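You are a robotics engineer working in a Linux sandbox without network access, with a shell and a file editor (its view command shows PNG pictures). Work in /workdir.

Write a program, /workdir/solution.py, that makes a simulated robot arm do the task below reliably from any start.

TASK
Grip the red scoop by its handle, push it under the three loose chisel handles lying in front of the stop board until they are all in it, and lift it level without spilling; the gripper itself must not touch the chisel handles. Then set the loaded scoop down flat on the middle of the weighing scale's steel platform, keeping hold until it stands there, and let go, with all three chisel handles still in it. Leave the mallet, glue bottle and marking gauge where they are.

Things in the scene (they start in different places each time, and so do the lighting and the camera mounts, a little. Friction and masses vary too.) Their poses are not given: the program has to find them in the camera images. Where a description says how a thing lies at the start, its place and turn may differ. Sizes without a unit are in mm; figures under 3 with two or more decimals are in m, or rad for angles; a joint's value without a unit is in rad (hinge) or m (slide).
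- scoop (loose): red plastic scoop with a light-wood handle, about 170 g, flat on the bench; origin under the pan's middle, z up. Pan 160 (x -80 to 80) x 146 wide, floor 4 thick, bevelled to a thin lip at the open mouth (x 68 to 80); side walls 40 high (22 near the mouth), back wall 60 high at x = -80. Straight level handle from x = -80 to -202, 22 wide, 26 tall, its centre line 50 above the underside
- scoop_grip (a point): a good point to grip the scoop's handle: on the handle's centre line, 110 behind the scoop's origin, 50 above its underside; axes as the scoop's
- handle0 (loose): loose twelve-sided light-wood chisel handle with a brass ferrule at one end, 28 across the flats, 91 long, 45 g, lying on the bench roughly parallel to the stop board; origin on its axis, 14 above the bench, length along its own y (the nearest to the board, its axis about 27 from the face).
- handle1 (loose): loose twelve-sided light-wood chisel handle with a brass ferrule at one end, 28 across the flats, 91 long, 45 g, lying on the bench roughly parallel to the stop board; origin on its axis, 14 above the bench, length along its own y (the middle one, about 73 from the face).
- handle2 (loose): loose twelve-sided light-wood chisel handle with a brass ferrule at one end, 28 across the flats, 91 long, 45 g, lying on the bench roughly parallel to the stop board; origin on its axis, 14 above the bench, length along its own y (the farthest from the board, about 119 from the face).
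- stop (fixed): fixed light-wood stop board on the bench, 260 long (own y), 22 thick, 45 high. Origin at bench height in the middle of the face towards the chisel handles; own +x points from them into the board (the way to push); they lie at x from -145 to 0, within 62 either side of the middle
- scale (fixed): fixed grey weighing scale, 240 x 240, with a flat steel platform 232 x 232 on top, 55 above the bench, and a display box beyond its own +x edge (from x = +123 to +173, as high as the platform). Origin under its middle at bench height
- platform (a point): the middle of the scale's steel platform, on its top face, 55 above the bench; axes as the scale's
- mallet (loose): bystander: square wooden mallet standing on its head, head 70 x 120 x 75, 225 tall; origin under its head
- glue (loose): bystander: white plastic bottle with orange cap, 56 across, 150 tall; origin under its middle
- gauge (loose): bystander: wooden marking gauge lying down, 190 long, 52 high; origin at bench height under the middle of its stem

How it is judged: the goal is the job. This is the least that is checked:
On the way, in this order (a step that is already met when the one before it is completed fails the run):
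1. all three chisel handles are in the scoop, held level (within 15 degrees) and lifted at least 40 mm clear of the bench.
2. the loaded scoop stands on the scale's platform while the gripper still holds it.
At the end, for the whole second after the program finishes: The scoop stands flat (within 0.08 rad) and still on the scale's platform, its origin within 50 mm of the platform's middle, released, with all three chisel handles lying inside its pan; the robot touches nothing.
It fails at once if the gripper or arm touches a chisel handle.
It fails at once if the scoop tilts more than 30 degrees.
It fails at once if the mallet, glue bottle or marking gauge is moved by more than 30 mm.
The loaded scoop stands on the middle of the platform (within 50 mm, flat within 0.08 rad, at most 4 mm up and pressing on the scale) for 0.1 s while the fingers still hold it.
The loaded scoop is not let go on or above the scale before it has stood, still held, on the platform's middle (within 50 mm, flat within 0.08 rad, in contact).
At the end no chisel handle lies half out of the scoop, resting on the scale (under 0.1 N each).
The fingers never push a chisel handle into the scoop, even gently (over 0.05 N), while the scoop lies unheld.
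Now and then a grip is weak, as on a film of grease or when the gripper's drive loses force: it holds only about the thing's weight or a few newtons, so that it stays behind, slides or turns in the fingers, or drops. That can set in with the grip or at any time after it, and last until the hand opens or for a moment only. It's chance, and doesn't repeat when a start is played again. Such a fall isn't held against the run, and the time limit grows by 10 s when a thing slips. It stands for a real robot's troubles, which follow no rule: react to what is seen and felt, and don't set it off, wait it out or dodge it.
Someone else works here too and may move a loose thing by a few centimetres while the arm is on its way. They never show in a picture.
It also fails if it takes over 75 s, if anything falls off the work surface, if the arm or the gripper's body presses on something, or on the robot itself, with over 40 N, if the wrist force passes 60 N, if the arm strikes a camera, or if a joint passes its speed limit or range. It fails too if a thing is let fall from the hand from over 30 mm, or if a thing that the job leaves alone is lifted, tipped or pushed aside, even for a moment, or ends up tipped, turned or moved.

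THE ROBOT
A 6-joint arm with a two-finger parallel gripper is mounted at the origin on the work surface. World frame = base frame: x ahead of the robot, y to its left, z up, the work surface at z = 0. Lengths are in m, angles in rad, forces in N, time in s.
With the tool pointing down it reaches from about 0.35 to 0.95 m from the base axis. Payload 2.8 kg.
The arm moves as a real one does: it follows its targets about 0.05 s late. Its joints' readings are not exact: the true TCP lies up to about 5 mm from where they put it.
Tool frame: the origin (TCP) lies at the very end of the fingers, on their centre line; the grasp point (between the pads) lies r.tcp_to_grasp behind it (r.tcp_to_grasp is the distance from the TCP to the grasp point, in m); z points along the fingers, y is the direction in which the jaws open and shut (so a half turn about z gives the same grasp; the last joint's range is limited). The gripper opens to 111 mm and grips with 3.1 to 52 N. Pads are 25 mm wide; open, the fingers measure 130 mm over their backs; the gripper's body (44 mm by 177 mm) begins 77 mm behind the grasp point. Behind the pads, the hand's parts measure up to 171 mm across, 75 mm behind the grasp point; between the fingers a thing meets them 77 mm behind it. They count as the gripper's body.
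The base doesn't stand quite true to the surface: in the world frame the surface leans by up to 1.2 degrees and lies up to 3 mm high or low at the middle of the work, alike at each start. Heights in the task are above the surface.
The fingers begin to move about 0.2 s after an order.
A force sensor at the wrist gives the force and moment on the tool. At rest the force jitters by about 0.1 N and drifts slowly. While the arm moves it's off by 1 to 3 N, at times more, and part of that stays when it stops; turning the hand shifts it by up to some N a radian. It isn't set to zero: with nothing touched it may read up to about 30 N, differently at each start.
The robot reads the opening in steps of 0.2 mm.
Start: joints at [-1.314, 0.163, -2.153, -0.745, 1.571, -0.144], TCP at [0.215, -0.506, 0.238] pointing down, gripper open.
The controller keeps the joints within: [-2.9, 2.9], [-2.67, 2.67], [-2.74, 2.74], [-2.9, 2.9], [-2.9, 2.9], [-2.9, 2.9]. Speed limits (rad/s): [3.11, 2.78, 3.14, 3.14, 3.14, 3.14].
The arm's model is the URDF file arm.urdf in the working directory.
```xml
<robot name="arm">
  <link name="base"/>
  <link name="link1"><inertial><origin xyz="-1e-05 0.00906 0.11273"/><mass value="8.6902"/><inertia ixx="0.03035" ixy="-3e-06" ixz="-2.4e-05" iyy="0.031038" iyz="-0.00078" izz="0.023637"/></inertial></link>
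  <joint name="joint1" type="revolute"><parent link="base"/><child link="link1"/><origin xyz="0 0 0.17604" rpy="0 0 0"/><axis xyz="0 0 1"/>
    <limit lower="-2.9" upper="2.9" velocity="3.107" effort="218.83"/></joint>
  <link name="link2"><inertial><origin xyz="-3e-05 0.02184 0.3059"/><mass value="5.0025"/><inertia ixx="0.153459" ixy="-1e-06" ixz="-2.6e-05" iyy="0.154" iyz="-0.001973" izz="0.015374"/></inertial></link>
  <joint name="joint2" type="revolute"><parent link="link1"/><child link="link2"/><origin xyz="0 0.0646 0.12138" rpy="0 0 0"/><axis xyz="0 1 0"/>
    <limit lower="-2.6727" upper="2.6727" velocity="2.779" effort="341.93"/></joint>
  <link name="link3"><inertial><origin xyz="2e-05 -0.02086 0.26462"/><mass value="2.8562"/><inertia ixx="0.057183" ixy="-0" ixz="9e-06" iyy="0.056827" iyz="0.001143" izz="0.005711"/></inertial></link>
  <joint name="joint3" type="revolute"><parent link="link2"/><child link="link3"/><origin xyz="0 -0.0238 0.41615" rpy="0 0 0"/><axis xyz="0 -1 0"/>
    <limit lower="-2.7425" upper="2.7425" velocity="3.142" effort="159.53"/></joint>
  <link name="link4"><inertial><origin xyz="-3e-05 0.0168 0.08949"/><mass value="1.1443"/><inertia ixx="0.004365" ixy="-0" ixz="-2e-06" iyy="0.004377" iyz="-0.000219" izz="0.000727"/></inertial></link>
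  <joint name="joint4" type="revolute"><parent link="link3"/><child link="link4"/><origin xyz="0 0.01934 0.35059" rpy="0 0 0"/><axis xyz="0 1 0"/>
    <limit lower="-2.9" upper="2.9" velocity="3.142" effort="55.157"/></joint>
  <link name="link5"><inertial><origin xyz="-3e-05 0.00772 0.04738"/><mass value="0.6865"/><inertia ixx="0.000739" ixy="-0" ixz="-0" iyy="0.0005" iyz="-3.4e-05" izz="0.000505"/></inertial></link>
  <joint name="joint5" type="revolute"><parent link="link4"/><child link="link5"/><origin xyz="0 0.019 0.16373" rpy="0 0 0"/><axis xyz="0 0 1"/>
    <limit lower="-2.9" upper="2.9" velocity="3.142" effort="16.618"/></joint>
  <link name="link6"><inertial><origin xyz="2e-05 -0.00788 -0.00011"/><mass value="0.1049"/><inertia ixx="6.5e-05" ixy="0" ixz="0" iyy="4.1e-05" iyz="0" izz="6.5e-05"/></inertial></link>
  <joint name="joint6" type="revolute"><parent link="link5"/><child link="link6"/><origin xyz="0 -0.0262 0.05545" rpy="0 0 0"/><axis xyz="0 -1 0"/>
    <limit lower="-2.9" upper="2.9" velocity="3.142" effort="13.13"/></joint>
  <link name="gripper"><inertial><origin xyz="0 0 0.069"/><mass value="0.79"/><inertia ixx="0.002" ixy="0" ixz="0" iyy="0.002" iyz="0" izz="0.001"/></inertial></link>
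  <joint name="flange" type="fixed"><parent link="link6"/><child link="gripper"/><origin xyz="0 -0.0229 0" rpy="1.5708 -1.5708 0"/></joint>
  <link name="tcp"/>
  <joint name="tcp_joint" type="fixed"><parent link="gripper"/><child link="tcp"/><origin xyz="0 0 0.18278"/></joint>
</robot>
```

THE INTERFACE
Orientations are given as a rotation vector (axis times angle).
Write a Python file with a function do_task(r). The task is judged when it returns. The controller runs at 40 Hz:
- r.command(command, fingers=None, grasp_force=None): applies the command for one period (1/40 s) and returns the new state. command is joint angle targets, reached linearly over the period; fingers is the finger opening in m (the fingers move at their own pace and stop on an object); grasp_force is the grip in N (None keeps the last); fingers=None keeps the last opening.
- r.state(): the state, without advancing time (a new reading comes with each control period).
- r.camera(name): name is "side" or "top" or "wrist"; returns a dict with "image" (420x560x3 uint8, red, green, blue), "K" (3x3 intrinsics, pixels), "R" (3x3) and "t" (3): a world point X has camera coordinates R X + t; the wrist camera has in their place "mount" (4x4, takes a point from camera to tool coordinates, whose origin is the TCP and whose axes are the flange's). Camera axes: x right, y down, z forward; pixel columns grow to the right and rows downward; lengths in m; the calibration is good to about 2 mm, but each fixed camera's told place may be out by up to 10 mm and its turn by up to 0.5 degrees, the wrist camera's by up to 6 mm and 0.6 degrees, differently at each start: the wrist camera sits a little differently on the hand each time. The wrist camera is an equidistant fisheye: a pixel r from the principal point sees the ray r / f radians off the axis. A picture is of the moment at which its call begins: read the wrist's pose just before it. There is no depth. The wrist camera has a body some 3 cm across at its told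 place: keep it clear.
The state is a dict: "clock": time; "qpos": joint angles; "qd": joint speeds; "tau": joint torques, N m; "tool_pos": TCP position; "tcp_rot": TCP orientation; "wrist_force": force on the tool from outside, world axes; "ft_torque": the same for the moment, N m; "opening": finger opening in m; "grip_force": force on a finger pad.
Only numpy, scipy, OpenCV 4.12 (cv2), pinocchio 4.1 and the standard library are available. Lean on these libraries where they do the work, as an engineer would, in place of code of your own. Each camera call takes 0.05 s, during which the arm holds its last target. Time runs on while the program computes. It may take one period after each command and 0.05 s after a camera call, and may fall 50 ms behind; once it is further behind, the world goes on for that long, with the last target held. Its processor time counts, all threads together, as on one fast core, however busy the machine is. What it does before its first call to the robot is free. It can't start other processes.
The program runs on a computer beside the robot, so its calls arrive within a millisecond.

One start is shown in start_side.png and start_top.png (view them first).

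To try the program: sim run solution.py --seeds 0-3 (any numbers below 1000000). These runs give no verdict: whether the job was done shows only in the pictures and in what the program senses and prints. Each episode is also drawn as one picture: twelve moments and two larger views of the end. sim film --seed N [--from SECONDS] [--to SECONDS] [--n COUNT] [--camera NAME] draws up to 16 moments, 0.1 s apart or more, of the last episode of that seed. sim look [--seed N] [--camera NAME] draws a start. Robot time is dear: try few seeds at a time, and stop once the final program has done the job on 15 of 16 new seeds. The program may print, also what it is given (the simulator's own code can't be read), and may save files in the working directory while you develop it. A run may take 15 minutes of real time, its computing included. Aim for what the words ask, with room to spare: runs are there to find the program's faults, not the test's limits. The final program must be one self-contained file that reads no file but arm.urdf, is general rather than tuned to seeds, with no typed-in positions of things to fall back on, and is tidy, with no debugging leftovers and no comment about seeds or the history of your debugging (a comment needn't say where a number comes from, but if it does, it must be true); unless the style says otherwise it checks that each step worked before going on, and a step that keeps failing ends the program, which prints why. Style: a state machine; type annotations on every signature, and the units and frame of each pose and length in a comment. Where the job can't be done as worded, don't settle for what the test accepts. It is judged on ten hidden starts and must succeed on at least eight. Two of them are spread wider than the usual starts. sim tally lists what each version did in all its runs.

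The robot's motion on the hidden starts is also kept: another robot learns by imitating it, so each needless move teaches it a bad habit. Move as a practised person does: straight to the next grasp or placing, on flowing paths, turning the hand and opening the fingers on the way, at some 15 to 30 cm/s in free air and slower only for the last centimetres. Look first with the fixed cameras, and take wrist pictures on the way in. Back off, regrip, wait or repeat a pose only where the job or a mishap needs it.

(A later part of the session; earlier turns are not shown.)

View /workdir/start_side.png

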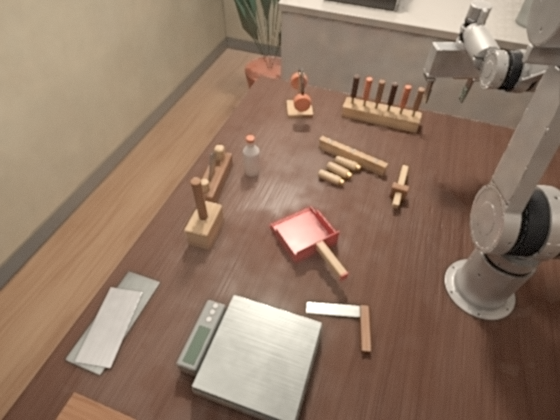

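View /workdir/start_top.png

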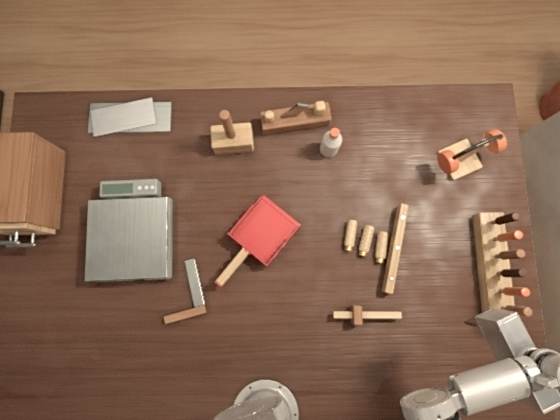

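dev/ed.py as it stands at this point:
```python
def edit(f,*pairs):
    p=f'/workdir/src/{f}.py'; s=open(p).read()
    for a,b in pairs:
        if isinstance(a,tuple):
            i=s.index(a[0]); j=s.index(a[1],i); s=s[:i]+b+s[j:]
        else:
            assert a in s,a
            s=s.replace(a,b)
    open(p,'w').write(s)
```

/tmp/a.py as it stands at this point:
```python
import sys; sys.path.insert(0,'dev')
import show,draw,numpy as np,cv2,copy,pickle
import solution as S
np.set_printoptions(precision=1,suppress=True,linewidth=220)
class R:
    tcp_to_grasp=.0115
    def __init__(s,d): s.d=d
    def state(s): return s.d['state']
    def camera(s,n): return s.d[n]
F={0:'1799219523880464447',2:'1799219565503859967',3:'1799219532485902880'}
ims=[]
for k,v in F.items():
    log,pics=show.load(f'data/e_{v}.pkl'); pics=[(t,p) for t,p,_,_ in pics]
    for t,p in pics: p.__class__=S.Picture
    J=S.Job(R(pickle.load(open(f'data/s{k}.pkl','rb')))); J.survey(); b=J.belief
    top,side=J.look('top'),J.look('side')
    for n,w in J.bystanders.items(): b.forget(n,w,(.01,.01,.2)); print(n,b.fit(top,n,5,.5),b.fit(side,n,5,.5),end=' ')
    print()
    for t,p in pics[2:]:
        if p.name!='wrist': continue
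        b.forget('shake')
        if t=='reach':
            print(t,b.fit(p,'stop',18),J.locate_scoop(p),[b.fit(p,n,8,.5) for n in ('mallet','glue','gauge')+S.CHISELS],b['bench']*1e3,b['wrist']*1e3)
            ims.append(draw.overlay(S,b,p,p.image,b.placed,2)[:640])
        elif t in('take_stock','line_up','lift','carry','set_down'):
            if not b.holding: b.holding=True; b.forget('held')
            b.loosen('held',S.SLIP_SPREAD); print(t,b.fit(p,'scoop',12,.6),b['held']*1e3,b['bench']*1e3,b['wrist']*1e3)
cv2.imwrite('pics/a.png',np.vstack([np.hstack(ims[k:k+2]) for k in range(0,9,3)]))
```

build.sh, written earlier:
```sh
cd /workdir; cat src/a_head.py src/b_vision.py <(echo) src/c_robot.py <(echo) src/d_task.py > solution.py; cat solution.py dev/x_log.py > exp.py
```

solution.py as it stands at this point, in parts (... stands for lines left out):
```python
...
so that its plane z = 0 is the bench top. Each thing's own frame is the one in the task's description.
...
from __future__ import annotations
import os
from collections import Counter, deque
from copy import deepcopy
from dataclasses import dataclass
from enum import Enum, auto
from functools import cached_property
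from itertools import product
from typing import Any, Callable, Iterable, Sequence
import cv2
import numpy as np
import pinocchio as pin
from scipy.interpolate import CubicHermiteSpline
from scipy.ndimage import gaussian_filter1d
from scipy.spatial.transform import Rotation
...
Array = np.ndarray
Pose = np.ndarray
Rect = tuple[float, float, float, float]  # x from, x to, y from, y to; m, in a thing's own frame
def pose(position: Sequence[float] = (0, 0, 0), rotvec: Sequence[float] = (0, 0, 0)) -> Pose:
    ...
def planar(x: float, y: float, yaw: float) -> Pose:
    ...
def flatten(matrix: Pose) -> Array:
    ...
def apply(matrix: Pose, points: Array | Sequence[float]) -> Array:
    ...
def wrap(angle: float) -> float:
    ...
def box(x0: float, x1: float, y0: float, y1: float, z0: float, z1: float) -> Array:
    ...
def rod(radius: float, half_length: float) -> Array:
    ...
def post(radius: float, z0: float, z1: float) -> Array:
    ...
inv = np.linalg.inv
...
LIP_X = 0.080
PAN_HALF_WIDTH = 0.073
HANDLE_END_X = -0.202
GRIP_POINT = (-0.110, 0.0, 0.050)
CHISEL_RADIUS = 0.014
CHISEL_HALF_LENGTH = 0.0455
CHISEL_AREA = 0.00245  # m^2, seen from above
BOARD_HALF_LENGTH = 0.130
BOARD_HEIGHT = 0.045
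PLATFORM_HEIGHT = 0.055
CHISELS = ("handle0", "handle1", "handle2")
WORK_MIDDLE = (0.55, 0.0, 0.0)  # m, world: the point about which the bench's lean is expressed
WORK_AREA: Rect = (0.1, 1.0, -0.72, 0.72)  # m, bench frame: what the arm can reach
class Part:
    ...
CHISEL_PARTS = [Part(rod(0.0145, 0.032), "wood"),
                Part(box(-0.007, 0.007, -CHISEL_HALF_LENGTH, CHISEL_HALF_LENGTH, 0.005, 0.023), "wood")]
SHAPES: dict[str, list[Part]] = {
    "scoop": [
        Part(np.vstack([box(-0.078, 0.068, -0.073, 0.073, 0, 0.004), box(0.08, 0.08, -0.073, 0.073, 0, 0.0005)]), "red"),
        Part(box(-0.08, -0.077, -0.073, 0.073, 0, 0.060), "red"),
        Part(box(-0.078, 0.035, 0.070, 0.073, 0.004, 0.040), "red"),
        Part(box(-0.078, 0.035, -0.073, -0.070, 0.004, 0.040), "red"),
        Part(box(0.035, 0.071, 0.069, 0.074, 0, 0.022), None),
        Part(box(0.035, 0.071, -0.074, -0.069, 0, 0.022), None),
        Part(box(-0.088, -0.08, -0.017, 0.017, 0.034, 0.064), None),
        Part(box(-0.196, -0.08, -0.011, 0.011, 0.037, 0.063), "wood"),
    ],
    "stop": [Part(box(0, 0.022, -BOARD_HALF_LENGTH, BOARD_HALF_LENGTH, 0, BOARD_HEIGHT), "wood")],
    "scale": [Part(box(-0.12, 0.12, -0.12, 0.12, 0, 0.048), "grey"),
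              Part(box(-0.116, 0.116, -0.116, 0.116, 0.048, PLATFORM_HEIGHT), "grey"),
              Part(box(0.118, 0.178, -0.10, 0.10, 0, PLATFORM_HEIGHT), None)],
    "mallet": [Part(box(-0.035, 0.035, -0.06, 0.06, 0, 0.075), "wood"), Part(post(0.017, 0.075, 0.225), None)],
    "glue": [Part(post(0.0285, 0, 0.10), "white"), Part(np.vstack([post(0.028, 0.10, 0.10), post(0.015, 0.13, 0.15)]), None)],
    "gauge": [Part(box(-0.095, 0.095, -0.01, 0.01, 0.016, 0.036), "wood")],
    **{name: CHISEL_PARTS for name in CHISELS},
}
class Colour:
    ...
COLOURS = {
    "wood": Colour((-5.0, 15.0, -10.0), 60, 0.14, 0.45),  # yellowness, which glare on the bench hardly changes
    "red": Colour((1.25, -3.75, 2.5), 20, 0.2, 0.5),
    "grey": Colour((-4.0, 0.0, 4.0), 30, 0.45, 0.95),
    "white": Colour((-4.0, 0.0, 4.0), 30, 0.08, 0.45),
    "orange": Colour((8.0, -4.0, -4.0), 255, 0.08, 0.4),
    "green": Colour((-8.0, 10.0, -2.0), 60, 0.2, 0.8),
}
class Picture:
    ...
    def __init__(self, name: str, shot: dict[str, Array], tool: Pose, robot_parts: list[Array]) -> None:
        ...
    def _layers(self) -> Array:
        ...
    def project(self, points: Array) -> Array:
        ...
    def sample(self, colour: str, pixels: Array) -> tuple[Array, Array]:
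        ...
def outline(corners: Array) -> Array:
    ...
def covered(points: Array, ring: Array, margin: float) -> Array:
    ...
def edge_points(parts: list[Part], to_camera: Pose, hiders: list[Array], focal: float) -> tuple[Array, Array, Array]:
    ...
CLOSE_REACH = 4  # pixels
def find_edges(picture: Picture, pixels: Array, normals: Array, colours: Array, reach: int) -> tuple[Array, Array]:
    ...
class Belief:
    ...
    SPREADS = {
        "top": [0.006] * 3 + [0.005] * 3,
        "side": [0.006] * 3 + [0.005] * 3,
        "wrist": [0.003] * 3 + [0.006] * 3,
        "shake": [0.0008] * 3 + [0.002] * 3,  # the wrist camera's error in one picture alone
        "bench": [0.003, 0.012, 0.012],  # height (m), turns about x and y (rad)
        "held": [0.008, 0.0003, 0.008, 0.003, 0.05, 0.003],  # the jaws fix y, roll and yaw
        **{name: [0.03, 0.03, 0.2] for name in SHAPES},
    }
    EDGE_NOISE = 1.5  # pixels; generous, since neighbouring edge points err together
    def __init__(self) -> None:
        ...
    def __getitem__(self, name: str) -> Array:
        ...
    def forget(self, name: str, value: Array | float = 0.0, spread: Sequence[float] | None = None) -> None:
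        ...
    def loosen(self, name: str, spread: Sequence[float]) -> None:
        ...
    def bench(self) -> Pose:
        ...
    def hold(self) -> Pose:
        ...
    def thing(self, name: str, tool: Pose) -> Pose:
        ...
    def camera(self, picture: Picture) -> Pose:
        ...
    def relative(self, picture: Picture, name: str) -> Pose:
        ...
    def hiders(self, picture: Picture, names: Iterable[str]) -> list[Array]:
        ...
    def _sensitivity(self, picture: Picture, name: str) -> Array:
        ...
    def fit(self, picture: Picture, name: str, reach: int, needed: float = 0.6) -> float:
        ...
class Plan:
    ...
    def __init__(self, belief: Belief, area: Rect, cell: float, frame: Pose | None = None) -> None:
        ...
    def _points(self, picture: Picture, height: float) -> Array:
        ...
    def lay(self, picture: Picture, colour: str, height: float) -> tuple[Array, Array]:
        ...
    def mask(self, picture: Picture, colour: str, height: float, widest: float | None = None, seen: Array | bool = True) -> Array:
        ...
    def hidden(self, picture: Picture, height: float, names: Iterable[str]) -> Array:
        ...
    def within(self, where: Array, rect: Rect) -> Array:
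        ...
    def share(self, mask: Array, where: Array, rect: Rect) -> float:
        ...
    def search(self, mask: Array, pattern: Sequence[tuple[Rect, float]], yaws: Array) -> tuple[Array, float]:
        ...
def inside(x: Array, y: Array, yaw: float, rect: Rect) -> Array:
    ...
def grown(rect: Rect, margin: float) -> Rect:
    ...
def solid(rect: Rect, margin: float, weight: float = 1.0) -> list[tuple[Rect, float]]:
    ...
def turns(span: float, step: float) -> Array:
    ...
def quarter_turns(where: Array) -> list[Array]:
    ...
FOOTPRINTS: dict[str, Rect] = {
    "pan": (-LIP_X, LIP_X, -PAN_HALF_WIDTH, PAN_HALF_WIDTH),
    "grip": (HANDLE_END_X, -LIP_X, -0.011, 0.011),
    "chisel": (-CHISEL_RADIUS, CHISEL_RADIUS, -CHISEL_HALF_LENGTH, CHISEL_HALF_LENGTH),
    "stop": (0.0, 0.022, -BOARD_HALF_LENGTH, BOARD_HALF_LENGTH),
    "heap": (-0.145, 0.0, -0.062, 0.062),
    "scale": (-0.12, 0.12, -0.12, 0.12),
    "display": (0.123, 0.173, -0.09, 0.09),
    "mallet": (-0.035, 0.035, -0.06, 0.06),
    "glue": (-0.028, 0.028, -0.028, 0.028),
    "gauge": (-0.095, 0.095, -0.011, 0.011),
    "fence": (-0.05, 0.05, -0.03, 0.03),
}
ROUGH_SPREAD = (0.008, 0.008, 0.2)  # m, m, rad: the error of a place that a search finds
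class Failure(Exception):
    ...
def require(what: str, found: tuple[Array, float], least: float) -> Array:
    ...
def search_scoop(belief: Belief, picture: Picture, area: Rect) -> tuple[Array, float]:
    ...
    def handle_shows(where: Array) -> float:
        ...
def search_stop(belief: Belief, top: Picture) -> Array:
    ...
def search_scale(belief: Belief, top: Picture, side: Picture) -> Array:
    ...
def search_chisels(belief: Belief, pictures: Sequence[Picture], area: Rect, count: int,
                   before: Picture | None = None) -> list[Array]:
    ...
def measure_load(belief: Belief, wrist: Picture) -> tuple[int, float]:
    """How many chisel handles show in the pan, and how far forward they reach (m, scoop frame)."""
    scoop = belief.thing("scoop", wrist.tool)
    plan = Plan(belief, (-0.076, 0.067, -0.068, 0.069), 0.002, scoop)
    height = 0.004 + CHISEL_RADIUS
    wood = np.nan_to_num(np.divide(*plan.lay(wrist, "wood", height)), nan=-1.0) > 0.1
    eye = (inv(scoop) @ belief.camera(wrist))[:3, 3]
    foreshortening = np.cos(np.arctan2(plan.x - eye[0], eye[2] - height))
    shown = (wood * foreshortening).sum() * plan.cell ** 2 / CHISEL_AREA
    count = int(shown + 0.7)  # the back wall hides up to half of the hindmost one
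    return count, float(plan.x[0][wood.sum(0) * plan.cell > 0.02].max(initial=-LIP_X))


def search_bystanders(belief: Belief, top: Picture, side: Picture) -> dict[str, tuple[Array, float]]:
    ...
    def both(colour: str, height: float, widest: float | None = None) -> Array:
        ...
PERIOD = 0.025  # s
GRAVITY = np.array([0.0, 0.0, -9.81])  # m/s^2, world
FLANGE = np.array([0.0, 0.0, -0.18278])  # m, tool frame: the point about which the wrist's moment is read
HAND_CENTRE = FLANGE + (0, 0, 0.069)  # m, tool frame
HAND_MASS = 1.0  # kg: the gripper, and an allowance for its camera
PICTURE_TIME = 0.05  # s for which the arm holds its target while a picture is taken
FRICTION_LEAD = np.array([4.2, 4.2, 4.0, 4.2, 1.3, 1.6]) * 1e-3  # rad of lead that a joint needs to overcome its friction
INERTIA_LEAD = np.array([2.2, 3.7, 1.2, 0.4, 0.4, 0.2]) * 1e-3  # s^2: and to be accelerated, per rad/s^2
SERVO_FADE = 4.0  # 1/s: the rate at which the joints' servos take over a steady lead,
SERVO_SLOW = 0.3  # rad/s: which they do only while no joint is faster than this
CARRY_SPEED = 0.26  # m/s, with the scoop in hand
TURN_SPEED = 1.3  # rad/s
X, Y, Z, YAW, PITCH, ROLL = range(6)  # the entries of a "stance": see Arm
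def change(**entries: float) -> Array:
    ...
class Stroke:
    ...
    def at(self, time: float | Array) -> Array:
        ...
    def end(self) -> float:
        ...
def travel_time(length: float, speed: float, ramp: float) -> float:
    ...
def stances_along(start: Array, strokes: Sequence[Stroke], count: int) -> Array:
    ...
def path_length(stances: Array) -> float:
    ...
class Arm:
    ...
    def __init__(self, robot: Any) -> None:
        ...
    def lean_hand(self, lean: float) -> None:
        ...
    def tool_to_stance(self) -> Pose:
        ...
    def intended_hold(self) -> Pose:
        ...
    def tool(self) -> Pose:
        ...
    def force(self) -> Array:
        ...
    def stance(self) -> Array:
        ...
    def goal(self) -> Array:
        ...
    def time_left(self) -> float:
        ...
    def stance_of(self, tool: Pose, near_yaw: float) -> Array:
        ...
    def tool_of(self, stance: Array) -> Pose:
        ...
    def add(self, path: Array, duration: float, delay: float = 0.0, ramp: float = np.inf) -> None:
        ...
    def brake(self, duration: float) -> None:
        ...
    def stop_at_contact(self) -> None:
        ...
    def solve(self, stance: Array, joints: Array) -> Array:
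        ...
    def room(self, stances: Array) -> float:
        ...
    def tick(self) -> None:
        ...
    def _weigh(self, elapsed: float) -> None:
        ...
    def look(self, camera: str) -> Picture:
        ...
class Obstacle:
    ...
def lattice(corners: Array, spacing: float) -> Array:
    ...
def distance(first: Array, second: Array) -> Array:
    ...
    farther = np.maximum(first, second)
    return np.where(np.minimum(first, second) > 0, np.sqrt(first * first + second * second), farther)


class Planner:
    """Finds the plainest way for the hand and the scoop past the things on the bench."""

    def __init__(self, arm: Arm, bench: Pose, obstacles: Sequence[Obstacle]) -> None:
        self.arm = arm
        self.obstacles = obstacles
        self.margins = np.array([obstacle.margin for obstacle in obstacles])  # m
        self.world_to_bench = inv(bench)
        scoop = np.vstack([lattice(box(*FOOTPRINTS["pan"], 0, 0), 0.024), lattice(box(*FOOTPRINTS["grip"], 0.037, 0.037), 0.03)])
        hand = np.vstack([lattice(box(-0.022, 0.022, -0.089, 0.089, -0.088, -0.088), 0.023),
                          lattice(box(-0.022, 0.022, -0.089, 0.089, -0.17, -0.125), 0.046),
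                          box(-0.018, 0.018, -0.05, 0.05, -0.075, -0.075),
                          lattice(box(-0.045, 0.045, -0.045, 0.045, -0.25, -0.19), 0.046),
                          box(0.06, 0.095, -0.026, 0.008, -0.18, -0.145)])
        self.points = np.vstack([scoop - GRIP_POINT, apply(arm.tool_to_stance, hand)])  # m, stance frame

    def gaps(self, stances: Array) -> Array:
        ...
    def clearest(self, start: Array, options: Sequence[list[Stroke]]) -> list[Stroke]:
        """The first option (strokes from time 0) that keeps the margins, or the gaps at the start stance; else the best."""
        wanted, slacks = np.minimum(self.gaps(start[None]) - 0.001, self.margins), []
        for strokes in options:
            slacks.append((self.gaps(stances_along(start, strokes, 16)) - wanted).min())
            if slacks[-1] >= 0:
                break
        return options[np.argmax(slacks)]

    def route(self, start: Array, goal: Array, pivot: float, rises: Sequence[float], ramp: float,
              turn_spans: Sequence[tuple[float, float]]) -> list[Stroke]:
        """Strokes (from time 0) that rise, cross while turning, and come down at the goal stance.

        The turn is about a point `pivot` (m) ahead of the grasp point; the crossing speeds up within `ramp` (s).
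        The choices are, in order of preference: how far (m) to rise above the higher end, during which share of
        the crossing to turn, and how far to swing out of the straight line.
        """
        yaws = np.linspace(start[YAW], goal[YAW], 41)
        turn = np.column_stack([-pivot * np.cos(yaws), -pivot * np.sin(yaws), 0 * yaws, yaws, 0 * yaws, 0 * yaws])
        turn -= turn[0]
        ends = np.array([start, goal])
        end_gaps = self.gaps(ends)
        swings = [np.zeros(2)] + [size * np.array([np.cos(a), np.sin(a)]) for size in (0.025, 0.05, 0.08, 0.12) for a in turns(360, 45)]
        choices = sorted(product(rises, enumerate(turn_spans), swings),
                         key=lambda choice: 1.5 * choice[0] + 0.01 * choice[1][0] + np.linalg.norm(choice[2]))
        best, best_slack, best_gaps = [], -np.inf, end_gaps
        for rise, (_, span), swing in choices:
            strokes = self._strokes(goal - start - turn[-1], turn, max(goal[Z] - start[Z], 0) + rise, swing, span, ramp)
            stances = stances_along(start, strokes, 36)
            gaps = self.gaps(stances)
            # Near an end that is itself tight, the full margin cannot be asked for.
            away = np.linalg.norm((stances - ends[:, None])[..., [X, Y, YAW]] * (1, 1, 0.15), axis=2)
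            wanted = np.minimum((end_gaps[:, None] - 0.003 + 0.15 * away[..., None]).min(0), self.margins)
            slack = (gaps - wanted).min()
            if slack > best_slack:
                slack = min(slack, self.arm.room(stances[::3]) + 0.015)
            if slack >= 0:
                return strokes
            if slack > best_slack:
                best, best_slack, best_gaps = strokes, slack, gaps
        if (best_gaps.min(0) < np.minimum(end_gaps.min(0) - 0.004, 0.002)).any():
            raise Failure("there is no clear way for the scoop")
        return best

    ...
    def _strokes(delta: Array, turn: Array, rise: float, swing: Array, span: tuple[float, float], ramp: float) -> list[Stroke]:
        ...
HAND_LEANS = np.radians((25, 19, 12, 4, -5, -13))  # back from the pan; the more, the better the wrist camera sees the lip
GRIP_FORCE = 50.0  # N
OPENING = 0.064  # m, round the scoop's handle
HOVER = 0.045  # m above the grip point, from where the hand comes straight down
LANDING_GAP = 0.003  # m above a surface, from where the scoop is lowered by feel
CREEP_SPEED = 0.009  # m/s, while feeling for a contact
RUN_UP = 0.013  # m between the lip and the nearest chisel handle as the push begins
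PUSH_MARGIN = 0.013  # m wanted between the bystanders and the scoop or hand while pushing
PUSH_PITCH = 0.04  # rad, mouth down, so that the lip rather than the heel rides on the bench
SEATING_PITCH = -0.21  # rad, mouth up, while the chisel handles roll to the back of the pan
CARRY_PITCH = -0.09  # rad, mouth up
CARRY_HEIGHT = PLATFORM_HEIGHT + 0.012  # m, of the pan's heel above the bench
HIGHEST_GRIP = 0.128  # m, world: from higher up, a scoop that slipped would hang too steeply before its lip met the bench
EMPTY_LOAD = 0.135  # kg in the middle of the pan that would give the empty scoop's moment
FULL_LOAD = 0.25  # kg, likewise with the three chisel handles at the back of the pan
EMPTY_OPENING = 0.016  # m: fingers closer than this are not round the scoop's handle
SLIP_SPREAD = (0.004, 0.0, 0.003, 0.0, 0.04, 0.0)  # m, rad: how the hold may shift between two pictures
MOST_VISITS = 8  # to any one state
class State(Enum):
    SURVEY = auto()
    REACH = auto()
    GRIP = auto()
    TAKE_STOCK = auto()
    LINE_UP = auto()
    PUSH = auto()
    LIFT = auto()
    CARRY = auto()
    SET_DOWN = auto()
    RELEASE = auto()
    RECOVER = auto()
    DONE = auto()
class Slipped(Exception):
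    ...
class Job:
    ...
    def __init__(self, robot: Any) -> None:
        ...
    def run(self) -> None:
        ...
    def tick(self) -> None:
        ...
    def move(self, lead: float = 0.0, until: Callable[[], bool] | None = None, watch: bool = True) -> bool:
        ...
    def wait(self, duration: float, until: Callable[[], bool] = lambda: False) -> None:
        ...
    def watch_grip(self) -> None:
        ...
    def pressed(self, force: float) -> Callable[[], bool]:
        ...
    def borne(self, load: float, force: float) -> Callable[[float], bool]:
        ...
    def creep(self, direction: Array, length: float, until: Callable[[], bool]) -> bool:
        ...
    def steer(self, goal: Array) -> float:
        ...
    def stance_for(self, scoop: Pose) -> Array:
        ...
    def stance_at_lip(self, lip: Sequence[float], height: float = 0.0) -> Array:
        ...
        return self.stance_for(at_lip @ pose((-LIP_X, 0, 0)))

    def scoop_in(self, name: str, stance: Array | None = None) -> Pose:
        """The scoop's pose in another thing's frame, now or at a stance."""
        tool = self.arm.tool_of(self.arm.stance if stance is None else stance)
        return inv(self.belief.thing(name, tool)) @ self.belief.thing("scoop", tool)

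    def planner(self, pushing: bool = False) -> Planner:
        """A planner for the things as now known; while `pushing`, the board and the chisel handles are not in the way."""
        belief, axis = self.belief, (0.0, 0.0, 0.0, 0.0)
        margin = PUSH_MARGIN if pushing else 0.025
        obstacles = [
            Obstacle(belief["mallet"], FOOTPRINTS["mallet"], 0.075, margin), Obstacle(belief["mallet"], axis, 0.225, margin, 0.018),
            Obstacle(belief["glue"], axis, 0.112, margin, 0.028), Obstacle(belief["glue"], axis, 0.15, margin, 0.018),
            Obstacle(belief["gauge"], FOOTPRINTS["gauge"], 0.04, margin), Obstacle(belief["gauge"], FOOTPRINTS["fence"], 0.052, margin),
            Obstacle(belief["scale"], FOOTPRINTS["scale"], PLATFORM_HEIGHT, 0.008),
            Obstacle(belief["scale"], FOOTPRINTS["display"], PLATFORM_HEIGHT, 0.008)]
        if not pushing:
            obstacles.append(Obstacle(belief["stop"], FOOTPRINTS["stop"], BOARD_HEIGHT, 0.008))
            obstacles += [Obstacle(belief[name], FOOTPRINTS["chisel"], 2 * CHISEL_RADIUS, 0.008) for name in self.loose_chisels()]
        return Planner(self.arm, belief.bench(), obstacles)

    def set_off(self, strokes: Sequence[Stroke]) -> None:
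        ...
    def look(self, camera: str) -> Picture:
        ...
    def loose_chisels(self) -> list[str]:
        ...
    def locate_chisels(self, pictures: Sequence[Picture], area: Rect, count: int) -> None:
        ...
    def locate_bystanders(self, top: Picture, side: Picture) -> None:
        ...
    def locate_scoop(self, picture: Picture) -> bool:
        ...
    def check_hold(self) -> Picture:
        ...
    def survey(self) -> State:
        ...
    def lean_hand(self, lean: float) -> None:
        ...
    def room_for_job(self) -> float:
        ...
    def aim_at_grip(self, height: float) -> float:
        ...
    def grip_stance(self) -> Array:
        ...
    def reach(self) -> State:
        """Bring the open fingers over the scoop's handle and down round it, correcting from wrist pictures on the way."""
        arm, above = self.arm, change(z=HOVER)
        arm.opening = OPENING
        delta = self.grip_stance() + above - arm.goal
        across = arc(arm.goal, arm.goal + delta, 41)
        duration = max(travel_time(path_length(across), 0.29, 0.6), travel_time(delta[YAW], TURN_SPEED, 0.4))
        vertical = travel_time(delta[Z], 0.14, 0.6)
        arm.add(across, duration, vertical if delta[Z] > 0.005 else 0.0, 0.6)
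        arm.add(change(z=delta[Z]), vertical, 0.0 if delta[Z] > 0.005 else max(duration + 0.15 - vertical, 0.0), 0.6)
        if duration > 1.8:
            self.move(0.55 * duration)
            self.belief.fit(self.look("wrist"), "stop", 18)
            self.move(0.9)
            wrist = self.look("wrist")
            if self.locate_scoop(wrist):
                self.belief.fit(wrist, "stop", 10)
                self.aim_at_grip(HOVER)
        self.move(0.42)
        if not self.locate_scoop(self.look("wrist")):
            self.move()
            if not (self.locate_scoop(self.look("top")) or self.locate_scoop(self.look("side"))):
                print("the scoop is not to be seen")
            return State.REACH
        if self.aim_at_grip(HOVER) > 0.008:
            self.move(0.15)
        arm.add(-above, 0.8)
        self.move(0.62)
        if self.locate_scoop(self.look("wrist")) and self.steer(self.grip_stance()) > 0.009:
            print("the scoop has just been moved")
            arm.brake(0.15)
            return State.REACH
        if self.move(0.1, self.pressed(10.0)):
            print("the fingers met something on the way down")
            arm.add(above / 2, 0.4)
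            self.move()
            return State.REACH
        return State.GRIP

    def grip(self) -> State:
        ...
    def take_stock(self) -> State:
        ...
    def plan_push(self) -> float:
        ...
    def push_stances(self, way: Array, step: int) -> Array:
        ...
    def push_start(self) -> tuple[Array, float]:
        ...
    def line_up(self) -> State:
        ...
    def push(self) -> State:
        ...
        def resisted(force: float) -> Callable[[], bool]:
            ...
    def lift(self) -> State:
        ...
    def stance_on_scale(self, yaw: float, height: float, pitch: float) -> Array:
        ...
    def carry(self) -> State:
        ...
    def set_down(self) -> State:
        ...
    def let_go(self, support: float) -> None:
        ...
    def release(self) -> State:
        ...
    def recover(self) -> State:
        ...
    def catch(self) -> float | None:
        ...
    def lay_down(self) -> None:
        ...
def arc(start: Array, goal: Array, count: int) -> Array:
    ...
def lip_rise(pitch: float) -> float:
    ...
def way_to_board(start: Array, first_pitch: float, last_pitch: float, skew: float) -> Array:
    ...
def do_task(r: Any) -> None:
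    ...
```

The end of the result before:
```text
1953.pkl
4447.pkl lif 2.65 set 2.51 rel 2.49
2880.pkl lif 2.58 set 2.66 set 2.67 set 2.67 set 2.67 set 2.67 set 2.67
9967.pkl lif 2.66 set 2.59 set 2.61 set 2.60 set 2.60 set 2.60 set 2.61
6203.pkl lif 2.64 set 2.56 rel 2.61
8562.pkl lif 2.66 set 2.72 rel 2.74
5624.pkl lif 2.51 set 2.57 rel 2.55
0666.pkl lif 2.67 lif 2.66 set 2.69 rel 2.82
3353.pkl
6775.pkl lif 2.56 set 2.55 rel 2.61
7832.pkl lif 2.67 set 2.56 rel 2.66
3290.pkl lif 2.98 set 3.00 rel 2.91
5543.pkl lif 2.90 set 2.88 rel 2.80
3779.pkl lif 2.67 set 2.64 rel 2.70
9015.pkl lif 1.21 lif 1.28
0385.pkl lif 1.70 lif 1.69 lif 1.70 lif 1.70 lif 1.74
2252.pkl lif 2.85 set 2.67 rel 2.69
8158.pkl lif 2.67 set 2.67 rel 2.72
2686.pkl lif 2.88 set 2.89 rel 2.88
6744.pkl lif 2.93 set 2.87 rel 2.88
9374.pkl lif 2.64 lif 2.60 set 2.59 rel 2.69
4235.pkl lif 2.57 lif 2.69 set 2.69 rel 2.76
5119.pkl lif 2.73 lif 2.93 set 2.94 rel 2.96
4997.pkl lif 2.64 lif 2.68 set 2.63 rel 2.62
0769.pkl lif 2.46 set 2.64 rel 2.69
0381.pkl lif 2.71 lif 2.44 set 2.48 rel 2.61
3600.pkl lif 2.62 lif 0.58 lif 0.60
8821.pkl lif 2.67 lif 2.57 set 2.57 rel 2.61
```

```bash
cd /workdir; python - <<'E'
import sys; sys.path.insert(0,'dev')
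from ed import edit
edit('b_vision',('int(shown + 0.7)','int(shown + 0.8)'))
edit('c_robot',
('''obstacles: Sequence[Obstacle]) -> None:''','''obstacles: Sequence[Obstacle], with_scoop: bool) -> None:'''),
('''        self.points = np.vstack([scoop - GRIP_POINT, apply(arm.tool_to_stance, hand)])  # m, stance frame
''','''        fingers = apply(arm.tool_to_stance, lattice(box(-0.013, 0.013, -0.042, 0.042, -0.04, 0.0), 0.03))
        self.points = np.vstack([scoop - GRIP_POINT if with_scoop else fingers, apply(arm.tool_to_stance, hand)])  # m, stance frame
'''),
('''        """The first option (strokes from time 0) that keeps the margins, or the gaps at the start stance; else the best."""
        wanted, slacks = np.minimum(self.gaps(start[None]) - 0.001, self.margins), []
        for strokes in options:
            slacks.append((self.gaps(stances_along(start, strokes, 16)) - wanted).min())
''','''        """The first option (strokes from time 0, from a start stance) that keeps its distance; or else the best."""
        slacks = []
        for strokes in options:
            gaps = self.gaps(stances_along(start, strokes, 30))
            slacks.append((gaps - np.minimum(gaps[0] - 0.001, self.margins)).min() - 0.001 * len(slacks))
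            if slacks[-1] >= -0.001 * len(slacks):
                break
        return options[np.argmax(slacks)]
#X
'''),
(('#X\n','    def route('),'\n'),
)
edit('d_task',
('return Planner(self.arm, belief.bench(), obstacles)','return Planner(self.arm, belief.bench(), obstacles, with_scoop)'),
('def planner(self, pushing: bool = False)','def planner(self, pushing: bool = False, with_scoop: bool = True)'),
(('        delta = self.grip_stance() + above - arm.goal','            self.belief.fit(self.look("wrist"), "stop", 18)'),'''        delta = self.grip_stance() + above - arm.goal
        across = arc(arm.goal, arm.goal + delta, 41)
        duration = max(travel_time(path_length(across), REACH_SPEED, 0.6), travel_time(delta[YAW], TURN_SPEED, 0.4))
        vertical = travel_time(delta[Z], 0.14, 0.6)
        if delta[Z] > 0.005:
            self.set_off([Stroke(change(z=delta[Z]), 0.0, vertical), Stroke(across, vertical, duration, 0.6)])
        else:  # come down on the way, but later if something tall stands near it
            descents = [Stroke(change(z=delta[Z]), max(duration + lag - vertical, 0.0), vertical, 0.6) for lag in (0.15, 0.45, 0.75, 1.1)]
            options = [[Stroke(across, 0.0, duration, 0.6), descent] for descent in descents]
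            self.set_off(self.planner(with_scoop=False).clearest(arm.goal, options))
        if duration > 1.8:
            self.move(arm.time_left - 0.5 * duration)
'''),
('''HOVER =''','''REACH_SPEED = 0.29  # m/s, empty-handed
HOVER ='''),
)
E
bash dev/build.sh; awk 'length>130{print FILENAME":"FNR": "length}' src/*; python - <<'E'
import ast,re
s=open('/workdir/solution.py').read(); t=ast.parse(s)
for n in ast.walk(t):
    if isinstance(n,ast.FunctionDef):
        if n.returns is None or any(a.annotation is None and a.arg!='self' for a in n.args.args): print('ann',n.name)
        if not ast.get_docstring(n): print('doc',n.name,end='; ')
print()
names={n.id for n in ast.walk(t) if isinstance(n,ast.Name)}|{n.name for n in ast.walk(t) if isinstance(n,(ast.FunctionDef,ast.ClassDef))}|{a.asname or a.name for n in ast.walk(t) if isinstance(n,(ast.Import,ast.ImportFrom)) for a in n.names}|{n.attr for n in ast.walk(t) if isinstance(n,ast.Attribute) and isinstance(n.value,ast.Name) and n.value.id=='self'}
print([n for n in names if len(re.findall(r'\b'+n+r'\b',s))<2])
E
cat src/d_task.py | sed -n 1,330p
```

```text
src/b_vision.py:351: 133
src/b_vision.py:482: 133
src/b_vision.py:506: 153
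src/b_vision.py:513: 137
src/c_robot.py:213: 131
src/c_robot.py:260: 131
src/c_robot.py:285: 132
src/c_robot.py:325: 136
src/c_robot.py:359: 146
src/d_task.py:154: 132
src/d_task.py:156: 136
src/d_task.py:283: 138
src/d_task.py:359: 132
src/d_task.py:424: 131
src/d_task.py:446: 140
src/d_task.py:450: 135
src/d_task.py:452: 136
src/d_task.py:459: 148
src/d_task.py:616: 132
src/d_task.py:628: 138
doc __init__; doc __init__; doc __getitem__; doc __init__; doc end; doc __init__; doc __init__; doc __init__; doc run; doc set_off; doc look; doc resisted; 
['getattr', '__file__', 'carry', 'release', 'line_up', 'set_down', 'survey', 'staticmethod', 'annotations', 'do_task', '__getitem__', 'recover', 'take_stock']
# ---------------------------------------------------------------- the job

HAND_LEANS = np.radians((25, 19, 12, 4, -5, -13))  # back from the pan; the more, the better the wrist camera sees the lip
GRIP_FORCE = 50.0  # N
OPENING = 0.064  # m, round the scoop's handle
REACH_SPEED = 0.29  # m/s, empty-handed
HOVER = 0.045  # m above the grip point, from where the hand comes straight down
LANDING_GAP = 0.003  # m above a surface, from where the scoop is lowered by feel
CREEP_SPEED = 0.009  # m/s, while feeling for a contact
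RUN_UP = 0.013  # m between the lip and the nearest chisel handle as the push begins
PUSH_MARGIN = 0.013  # m wanted between the bystanders and the scoop or hand while pushing
PUSH_PITCH = 0.04  # rad, mouth down, so that the lip rather than the heel rides on the bench
SEATING_PITCH = -0.21  # rad, mouth up, while the chisel handles roll to the back of the pan
CARRY_PITCH = -0.09  # rad, mouth up
CARRY_HEIGHT = PLATFORM_HEIGHT + 0.012  # m, of the pan's heel above the bench
HIGHEST_GRIP = 0.128  # m, world: from higher up, a scoop that slipped would hang too steeply before its lip met the bench
EMPTY_LOAD = 0.135  # kg in the middle of the pan that would give the empty scoop's moment
FULL_LOAD = 0.25  # kg, likewise with the three chisel handles at the back of the pan
EMPTY_OPENING = 0.016  # m: fingers closer than this are not round the scoop's handle
SLIP_SPREAD = (0.004, 0.0, 0.003, 0.0, 0.04, 0.0)  # m, rad: how the hold may shift between two pictures
MOST_VISITS = 8  # to any one state


class State(Enum):
    SURVEY = auto()
    REACH = auto()
    GRIP = auto()
    TAKE_STOCK = auto()
    LINE_UP = auto()
    PUSH = auto()
    LIFT = auto()
    CARRY = auto()
    SET_DOWN = auto()
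    RELEASE = auto()
    RECOVER = auto()
    DONE = auto()


class Slipped(Exception):
    """The scoop is no longer held firmly."""


class Job:
    """The state machine. Each state is the method of its name, which returns the next state."""

    def __init__(self, robot: Any) -> None:
        self.belief = Belief()
        self.arm = Arm(robot)
        self.first_top: Picture | None = None  # before anything was touched
        self.top: Picture | None = None  # taken while the fingers closed, if still up to date
        self.zero_moment = 0.0  # N m, with the hand empty
        self.hanging = 0.0  # kg of load expected while the scoop should be in the air, else 0
        self.loads: deque[float] = deque([0.0], maxlen=9)  # kg, the latest readings
        self.lifts: deque[float] = deque([0.0], maxlen=9)  # N upwards on the hand, the latest readings; not zeroed
        self.firm_hold = np.zeros(6)  # the belief's "held" entry when the grip was last found firm
        self.trail: list[Array] = []  # the stances passed through since the scoop left the bench
        self.lip_way = np.zeros((0, 4))  # the push: x, y (m), heading and pitch (rad) of the lip, stop board's frame

    def run(self) -> None:
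        state, visits = State.SURVEY, Counter()
        while state is not State.DONE:
            visits[state] += 1
            if visits[state] > MOST_VISITS:
                raise Failure(f"the step {state.name} keeps failing")
            try:
                state = getattr(self, state.name.lower())()
            except Slipped as sign:
                print(f"{self.arm.state['clock']:.1f} s: the scoop slipped in {state.name}: {sign}")
                state = State.RECOVER

    # ------------------------------------------------------------ moving and feeling

    def tick(self) -> None:
        """Command one period, and note the load: the mass in the middle of the pan that would give the moment felt.

        The sensor's zero wanders as the hand turns, so only changes of the load are trusted.
        """
        self.arm.tick()
        self.loads.append((self.arm.moment - self.zero_moment) / self.arm.moment_per_kg)
        self.lifts.append(self.arm.force[Z])

    def move(self, lead: float = 0.0, until: Callable[[], bool] | None = None, watch: bool = True) -> bool:
        """Follow the strokes to `lead` (s) before their end, watching the grip. True if `until` stopped them at a contact."""
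        while self.arm.time_left > lead + 1e-6:
            self.tick()
            if self.belief.holding and watch:
                self.trail.append(self.arm.stance)
                self.watch_grip()
            if until is not None and until():
                self.arm.stop_at_contact()
                return True
        return False

    def wait(self, duration: float, until: Callable[[], bool] = lambda: False) -> None:
        """Let up to `duration` (s) pass, or less if `until` comes true."""
        for _ in range(round(duration / PERIOD)):
            if until():
                break
            self.tick()

    def watch_grip(self) -> None:
        """Raise Slipped if the fingers give way, or if the hanging scoop suddenly gets lighter."""
        if self.arm.state["opening"] < EMPTY_OPENING or self.arm.state["grip_force"] < 0.72 * GRIP_FORCE:
            raise Slipped("the fingers lost their grip")
        if self.hanging and np.median(self.loads) - max(self.loads[-1], self.loads[-2]) > 0.65 * self.hanging:
            raise Slipped("its weight came off the hand")

    def pressed(self, force: float) -> Callable[[], bool]:
        """A test of whether the force on the hand has changed by more than `force` (N) from now."""
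        start = self.arm.force
        return lambda: bool(np.linalg.norm(self.arm.force - start) > force)

    def borne(self, load: float, force: float) -> Callable[[float], bool]:
        """A test of whether a surface has since taken `load` (kg) off the hand, or pushes it up by `force` (N).

        The test must hold for two readings in a row; its argument scales both limits.
        """
        lowest, highest = np.median(self.loads), np.median(self.lifts)
        return lambda share=1.0: bool(lowest - max(self.loads[-1], self.loads[-2]) > share * load
                                      or min(self.lifts[-1], self.lifts[-2]) - highest > share * force)

    def creep(self, direction: Array, length: float, until: Callable[[], bool]) -> bool:
        """Go on slowly in a direction (unit vector, world) as the strokes end, for up to `length` (m), to a contact."""
        self.arm.add(np.r_[direction * length, 0, 0, 0], length / CREEP_SPEED + 0.1, max(self.arm.time_left - 0.15, 0), 0.1)
        return self.move(until=until)

    def steer(self, goal: Array) -> float:
        """Bend the motion under way towards a new goal stance; returns how far (m) the goal moved."""
        delta = goal - self.arm.goal
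        size = max(np.linalg.norm(delta[:3]), 0.1 * np.abs(delta[3:]).max())
        self.arm.add(delta, max(self.arm.time_left, travel_time(size, 0.2, 0.3)))
        return float(size)

    def stance_for(self, scoop: Pose) -> Array:
        """The stance that holds the scoop at a pose in the bench frame."""
        hold = self.belief.hold() if self.belief.holding else self.arm.intended_hold
        return self.arm.stance_of(self.belief.bench() @ scoop @ inv(hold), self.arm.goal[YAW])

    def stance_at_lip(self, lip: Sequence[float], height: float = 0.0) -> Array:
        """The stance with the lip's middle at x, y, heading and pitch (stop board's frame), `height` (m) above the bench."""
        at_lip = planar(*self.belief["stop"]) @ planar(*lip[:3]) @ pose((0, 0, height), (0, lip[3], 0))
        return self.stance_for(at_lip @ pose((-LIP_X, 0, 0)))

    def scoop_in(self, name: str, stance: Array | None = None) -> Pose:
        """The scoop's pose in another thing's frame, now or at a stance."""
        tool = self.arm.tool_of(self.arm.stance if stance is None else stance)
        return inv(self.belief.thing(name, tool)) @ self.belief.thing("scoop", tool)

    def planner(self, pushing: bool = False, with_scoop: bool = True) -> Planner:
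        """A planner for the things as now known; while `pushing`, the board and the chisel handles are not in the way."""
        belief, axis = self.belief, (0.0, 0.0, 0.0, 0.0)
        margin = PUSH_MARGIN if pushing else 0.025
        obstacles = [
            Obstacle(belief["mallet"], FOOTPRINTS["mallet"], 0.075, margin), Obstacle(belief["mallet"], axis, 0.225, margin, 0.018),
            Obstacle(belief["glue"], axis, 0.112, margin, 0.028), Obstacle(belief["glue"], axis, 0.15, margin, 0.018),
            Obstacle(belief["gauge"], FOOTPRINTS["gauge"], 0.04, margin), Obstacle(belief["gauge"], FOOTPRINTS["fence"], 0.052, margin),
            Obstacle(belief["scale"], FOOTPRINTS["scale"], PLATFORM_HEIGHT, 0.008),
            Obstacle(belief["scale"], FOOTPRINTS["display"], PLATFORM_HEIGHT, 0.008)]
        if not pushing:
            obstacles.append(Obstacle(belief["stop"], FOOTPRINTS["stop"], BOARD_HEIGHT, 0.008))
            obstacles += [Obstacle(belief[name], FOOTPRINTS["chisel"], 2 * CHISEL_RADIUS, 0.008) for name in self.loose_chisels()]
        return Planner(self.arm, belief.bench(), obstacles, with_scoop)

    def set_off(self, strokes: Sequence[Stroke]) -> None:
        for stroke in strokes:
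            self.arm.add(stroke.path, stroke.duration, stroke.start, stroke.ramp)

    # ------------------------------------------------------------ looking

    def look(self, camera: str) -> Picture:
        self.belief.forget("shake")
        return self.arm.look(camera)

    def loose_chisels(self) -> list[str]:
        """The chisel handles known to lie on the bench."""
        return [name for name in CHISELS if name in self.belief.placed]

    def locate_chisels(self, pictures: Sequence[Picture], area: Rect, count: int) -> None:
        """Find up to `count` chisel handles on the bench within `area` (stop board's frame)."""
        places = search_chisels(self.belief, pictures, area, count, self.first_top)
        self.belief.placed -= set(CHISELS)
        for name, where in zip(CHISELS, places):
            self.belief.forget(name, where, (0.005, 0.005, 0.1))
        for name, picture in product(self.loose_chisels(), pictures):
            self.belief.fit(picture, name, 3 if picture.name == "top" else 8)

    def locate_bystanders(self, top: Picture, side: Picture) -> None:
        """Find the bystanders, or follow those that have since been moved, as far as the arm does not hide them."""
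        belief = self.belief
        for name, (where, score) in search_bystanders(belief, top, side).items():
            if name not in belief.placed:
                require(name, (where, score), 0.2)
            elif score < 0.45 or not 0.016 < np.linalg.norm((where - belief[name])[:2]) < 0.06:
                continue
            belief.forget(name, where, ROUGH_SPREAD)
            for picture in (top, side):
                belief.fit(picture, name, 5, 0.5)

    def locate_scoop(self, picture: Picture) -> bool:
        """Find the scoop afresh, since it may have been moved: near where it was, or else by a search."""
        belief, last = self.belief, self.belief["scoop"]
        belief.forget("scoop", last)
        if belief.fit(picture, "scoop", 24 if picture.name == "wrist" else 6):
            return True
        where, score = search_scoop(belief, picture, (last[0] - 0.25, last[0] + 0.25, last[1] - 0.25, last[1] + 0.25))
        belief.forget("scoop", where)
        if score > 0.4 and belief.fit(picture, "scoop", 20 if picture.name == "wrist" else 6):
            return True
        belief.forget("scoop", last)
        return False

    def check_hold(self) -> Picture:
        """See how the scoop now sits in the fingers, and return the wrist picture."""
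        wrist = self.look("wrist")
        self.belief.loosen("held", SLIP_SPREAD)
        if not self.belief.fit(wrist, "scoop", 12, 0.5):
            raise Slipped("it is not where it was held")
        forward, _, up, _, pitch, _ = self.belief["held"] - self.firm_hold
        if abs(forward) > 0.015 or abs(up) > 0.009 or abs(pitch) > 0.07:
            raise Slipped("it has moved in the fingers")
        return wrist

    # ------------------------------------------------------------ the states

    def survey(self) -> State:
        """Find everything with the fixed cameras."""
        belief = self.belief
        top, side = self.look("top"), self.look("side")
        belief.forget("scoop", require("scoop", search_scoop(belief, top, WORK_AREA), 0.4))
        belief.forget("stop", search_stop(belief, top))
        belief.forget("scale", search_scale(belief, top, side))
        for name in ("scoop", "scale", "stop"):
            belief.fit(top, name, 5, 0.5)
        self.locate_chisels([top], grown(FOOTPRINTS["heap"], 0.06), len(CHISELS))
        for name, reach in (("scoop", 12), ("stop", 8)):
            belief.fit(side, name, reach)
        self.locate_bystanders(top, side)
        self.first_top = top
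        ratings = []
        for lean in HAND_LEANS:
            self.lean_hand(lean)
            ratings.append(min(self.plan_push(), self.room_for_job(), 0.0) - 0.002 * len(ratings))
            if max(ratings) >= -0.002 * len(ratings):
                break
        self.lean_hand(HAND_LEANS[np.argmax(ratings)])
        return State.REACH

    def lean_hand(self, lean: float) -> None:
        """Choose by how much (rad) the hand will lean back from the pan."""
        self.arm.lean_hand(lean)
        self.belief.intended_hold = self.arm.intended_hold

    def room_for_job(self) -> float:
        """The least room (m) that the arm has from here to the grip, and on through the planned push."""
        here, grip = self.arm.stance, self.grip_stance()
        push = self.push_stances(self.lip_way, 13)
        way_in = here + np.linspace(0, 1, 7)[:, None] ** 2 * change(z=(grip - here)[Z]) + arc(here, grip, 7)
        return self.arm.room(np.vstack([way_in[1:], np.linspace(grip, push[0], 5), push, push[-1] + change(z=CARRY_HEIGHT)]))

    def aim_at_grip(self, height: float) -> float:
        """Steer to `height` (m) above the grip point, standing the hand up if the arm lacks room; returns the change (m)."""
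        for lean in HAND_LEANS[HAND_LEANS < self.arm.lean]:
            if self.arm.room(np.linspace(self.arm.stance, self.grip_stance(), 4)[1:]) > -0.003:
                break
            self.lean_hand(lean)
        return self.steer(self.grip_stance() + change(z=height))

    def grip_stance(self) -> Array:
        """The stance for gripping the scoop where it lies."""
        return self.stance_for(planar(*self.belief["scoop"]) @ pose((0, 0, self.belief.scoop_support)))

    def reach(self) -> State:
        """Bring the open fingers over the scoop's handle and down round it, correcting from wrist pictures on the way."""
        arm, above = self.arm, change(z=HOVER)
        arm.opening = OPENING
        delta = self.grip_stance() + above - arm.goal
        across = arc(arm.goal, arm.goal + delta, 41)
        duration = max(travel_time(path_length(across), REACH_SPEED, 0.6), travel_time(delta[YAW], TURN_SPEED, 0.4))
        vertical = travel_time(delta[Z], 0.14, 0.6)
        if delta[Z] > 0.005:
            self.set_off([Stroke(change(z=delta[Z]), 0.0, vertical), Stroke(across, vertical, duration, 0.6)])
        else:  # come down on the way, but later if something tall stands near it
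            descents = [Stroke(change(z=delta[Z]), max(duration + lag - vertical, 0.0), vertical, 0.6) for lag in (0.15, 0.45, 0.75, 1.1)]
            options = [[Stroke(across, 0.0, duration, 0.6), descent] for descent in descents]
            self.set_off(self.planner(with_scoop=False).clearest(arm.goal, options))
        if duration > 1.8:
            self.move(arm.time_left - 0.5 * duration)
            self.belief.fit(self.look("wrist"), "stop", 18)
            self.move(0.9)
            wrist = self.look("wrist")
            if self.locate_scoop(wrist):
                self.belief.fit(wrist, "stop", 10)
                self.aim_at_grip(HOVER)
        self.move(0.42)
        if not self.locate_scoop(self.look("wrist")):
            self.move()
            if not (self.locate_scoop(self.look("top")) or self.locate_scoop(self.look("side"))):
                print("the scoop is not to be seen")
            return State.REACH
        if self.aim_at_grip(HOVER) > 0.008:
            self.move(0.15)
        arm.add(-above, 0.8)
        self.move(0.62)
        if self.locate_scoop(self.look("wrist")) and self.steer(self.grip_stance()) > 0.009:
            print("the scoop has just been moved")
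            arm.brake(0.15)
            return State.REACH
        if self.move(0.1, self.pressed(10.0)):
            print("the fingers met something on the way down")
            arm.add(above / 2, 0.4)
            self.move()
            return State.REACH
        return State.GRIP

    def grip(self) -> State:
        """Close on the handle, and check the grip by feel and by sight."""
        arm, belief = self.arm, self.belief
        arm.opening, arm.grip_force = 0.0, GRIP_FORCE
        self.wait(0.15)
        self.zero_moment = arm.moment
        self.wait(0.1)
        self.top, side = self.look("top"), self.look("side")
        self.locate_bystanders(self.top, side)
        self.wait(0.8, lambda: arm.state["grip_force"] > 0.9 * GRIP_FORCE)
        belief.holding, self.trail = True, [arm.stance]
        belief.forget("held")
        self.firm_hold = belief["held"]
        self.watch_grip()
        if arm.state["opening"] > 0.028:
            raise Slipped("the fingers did not close on its handle")
```

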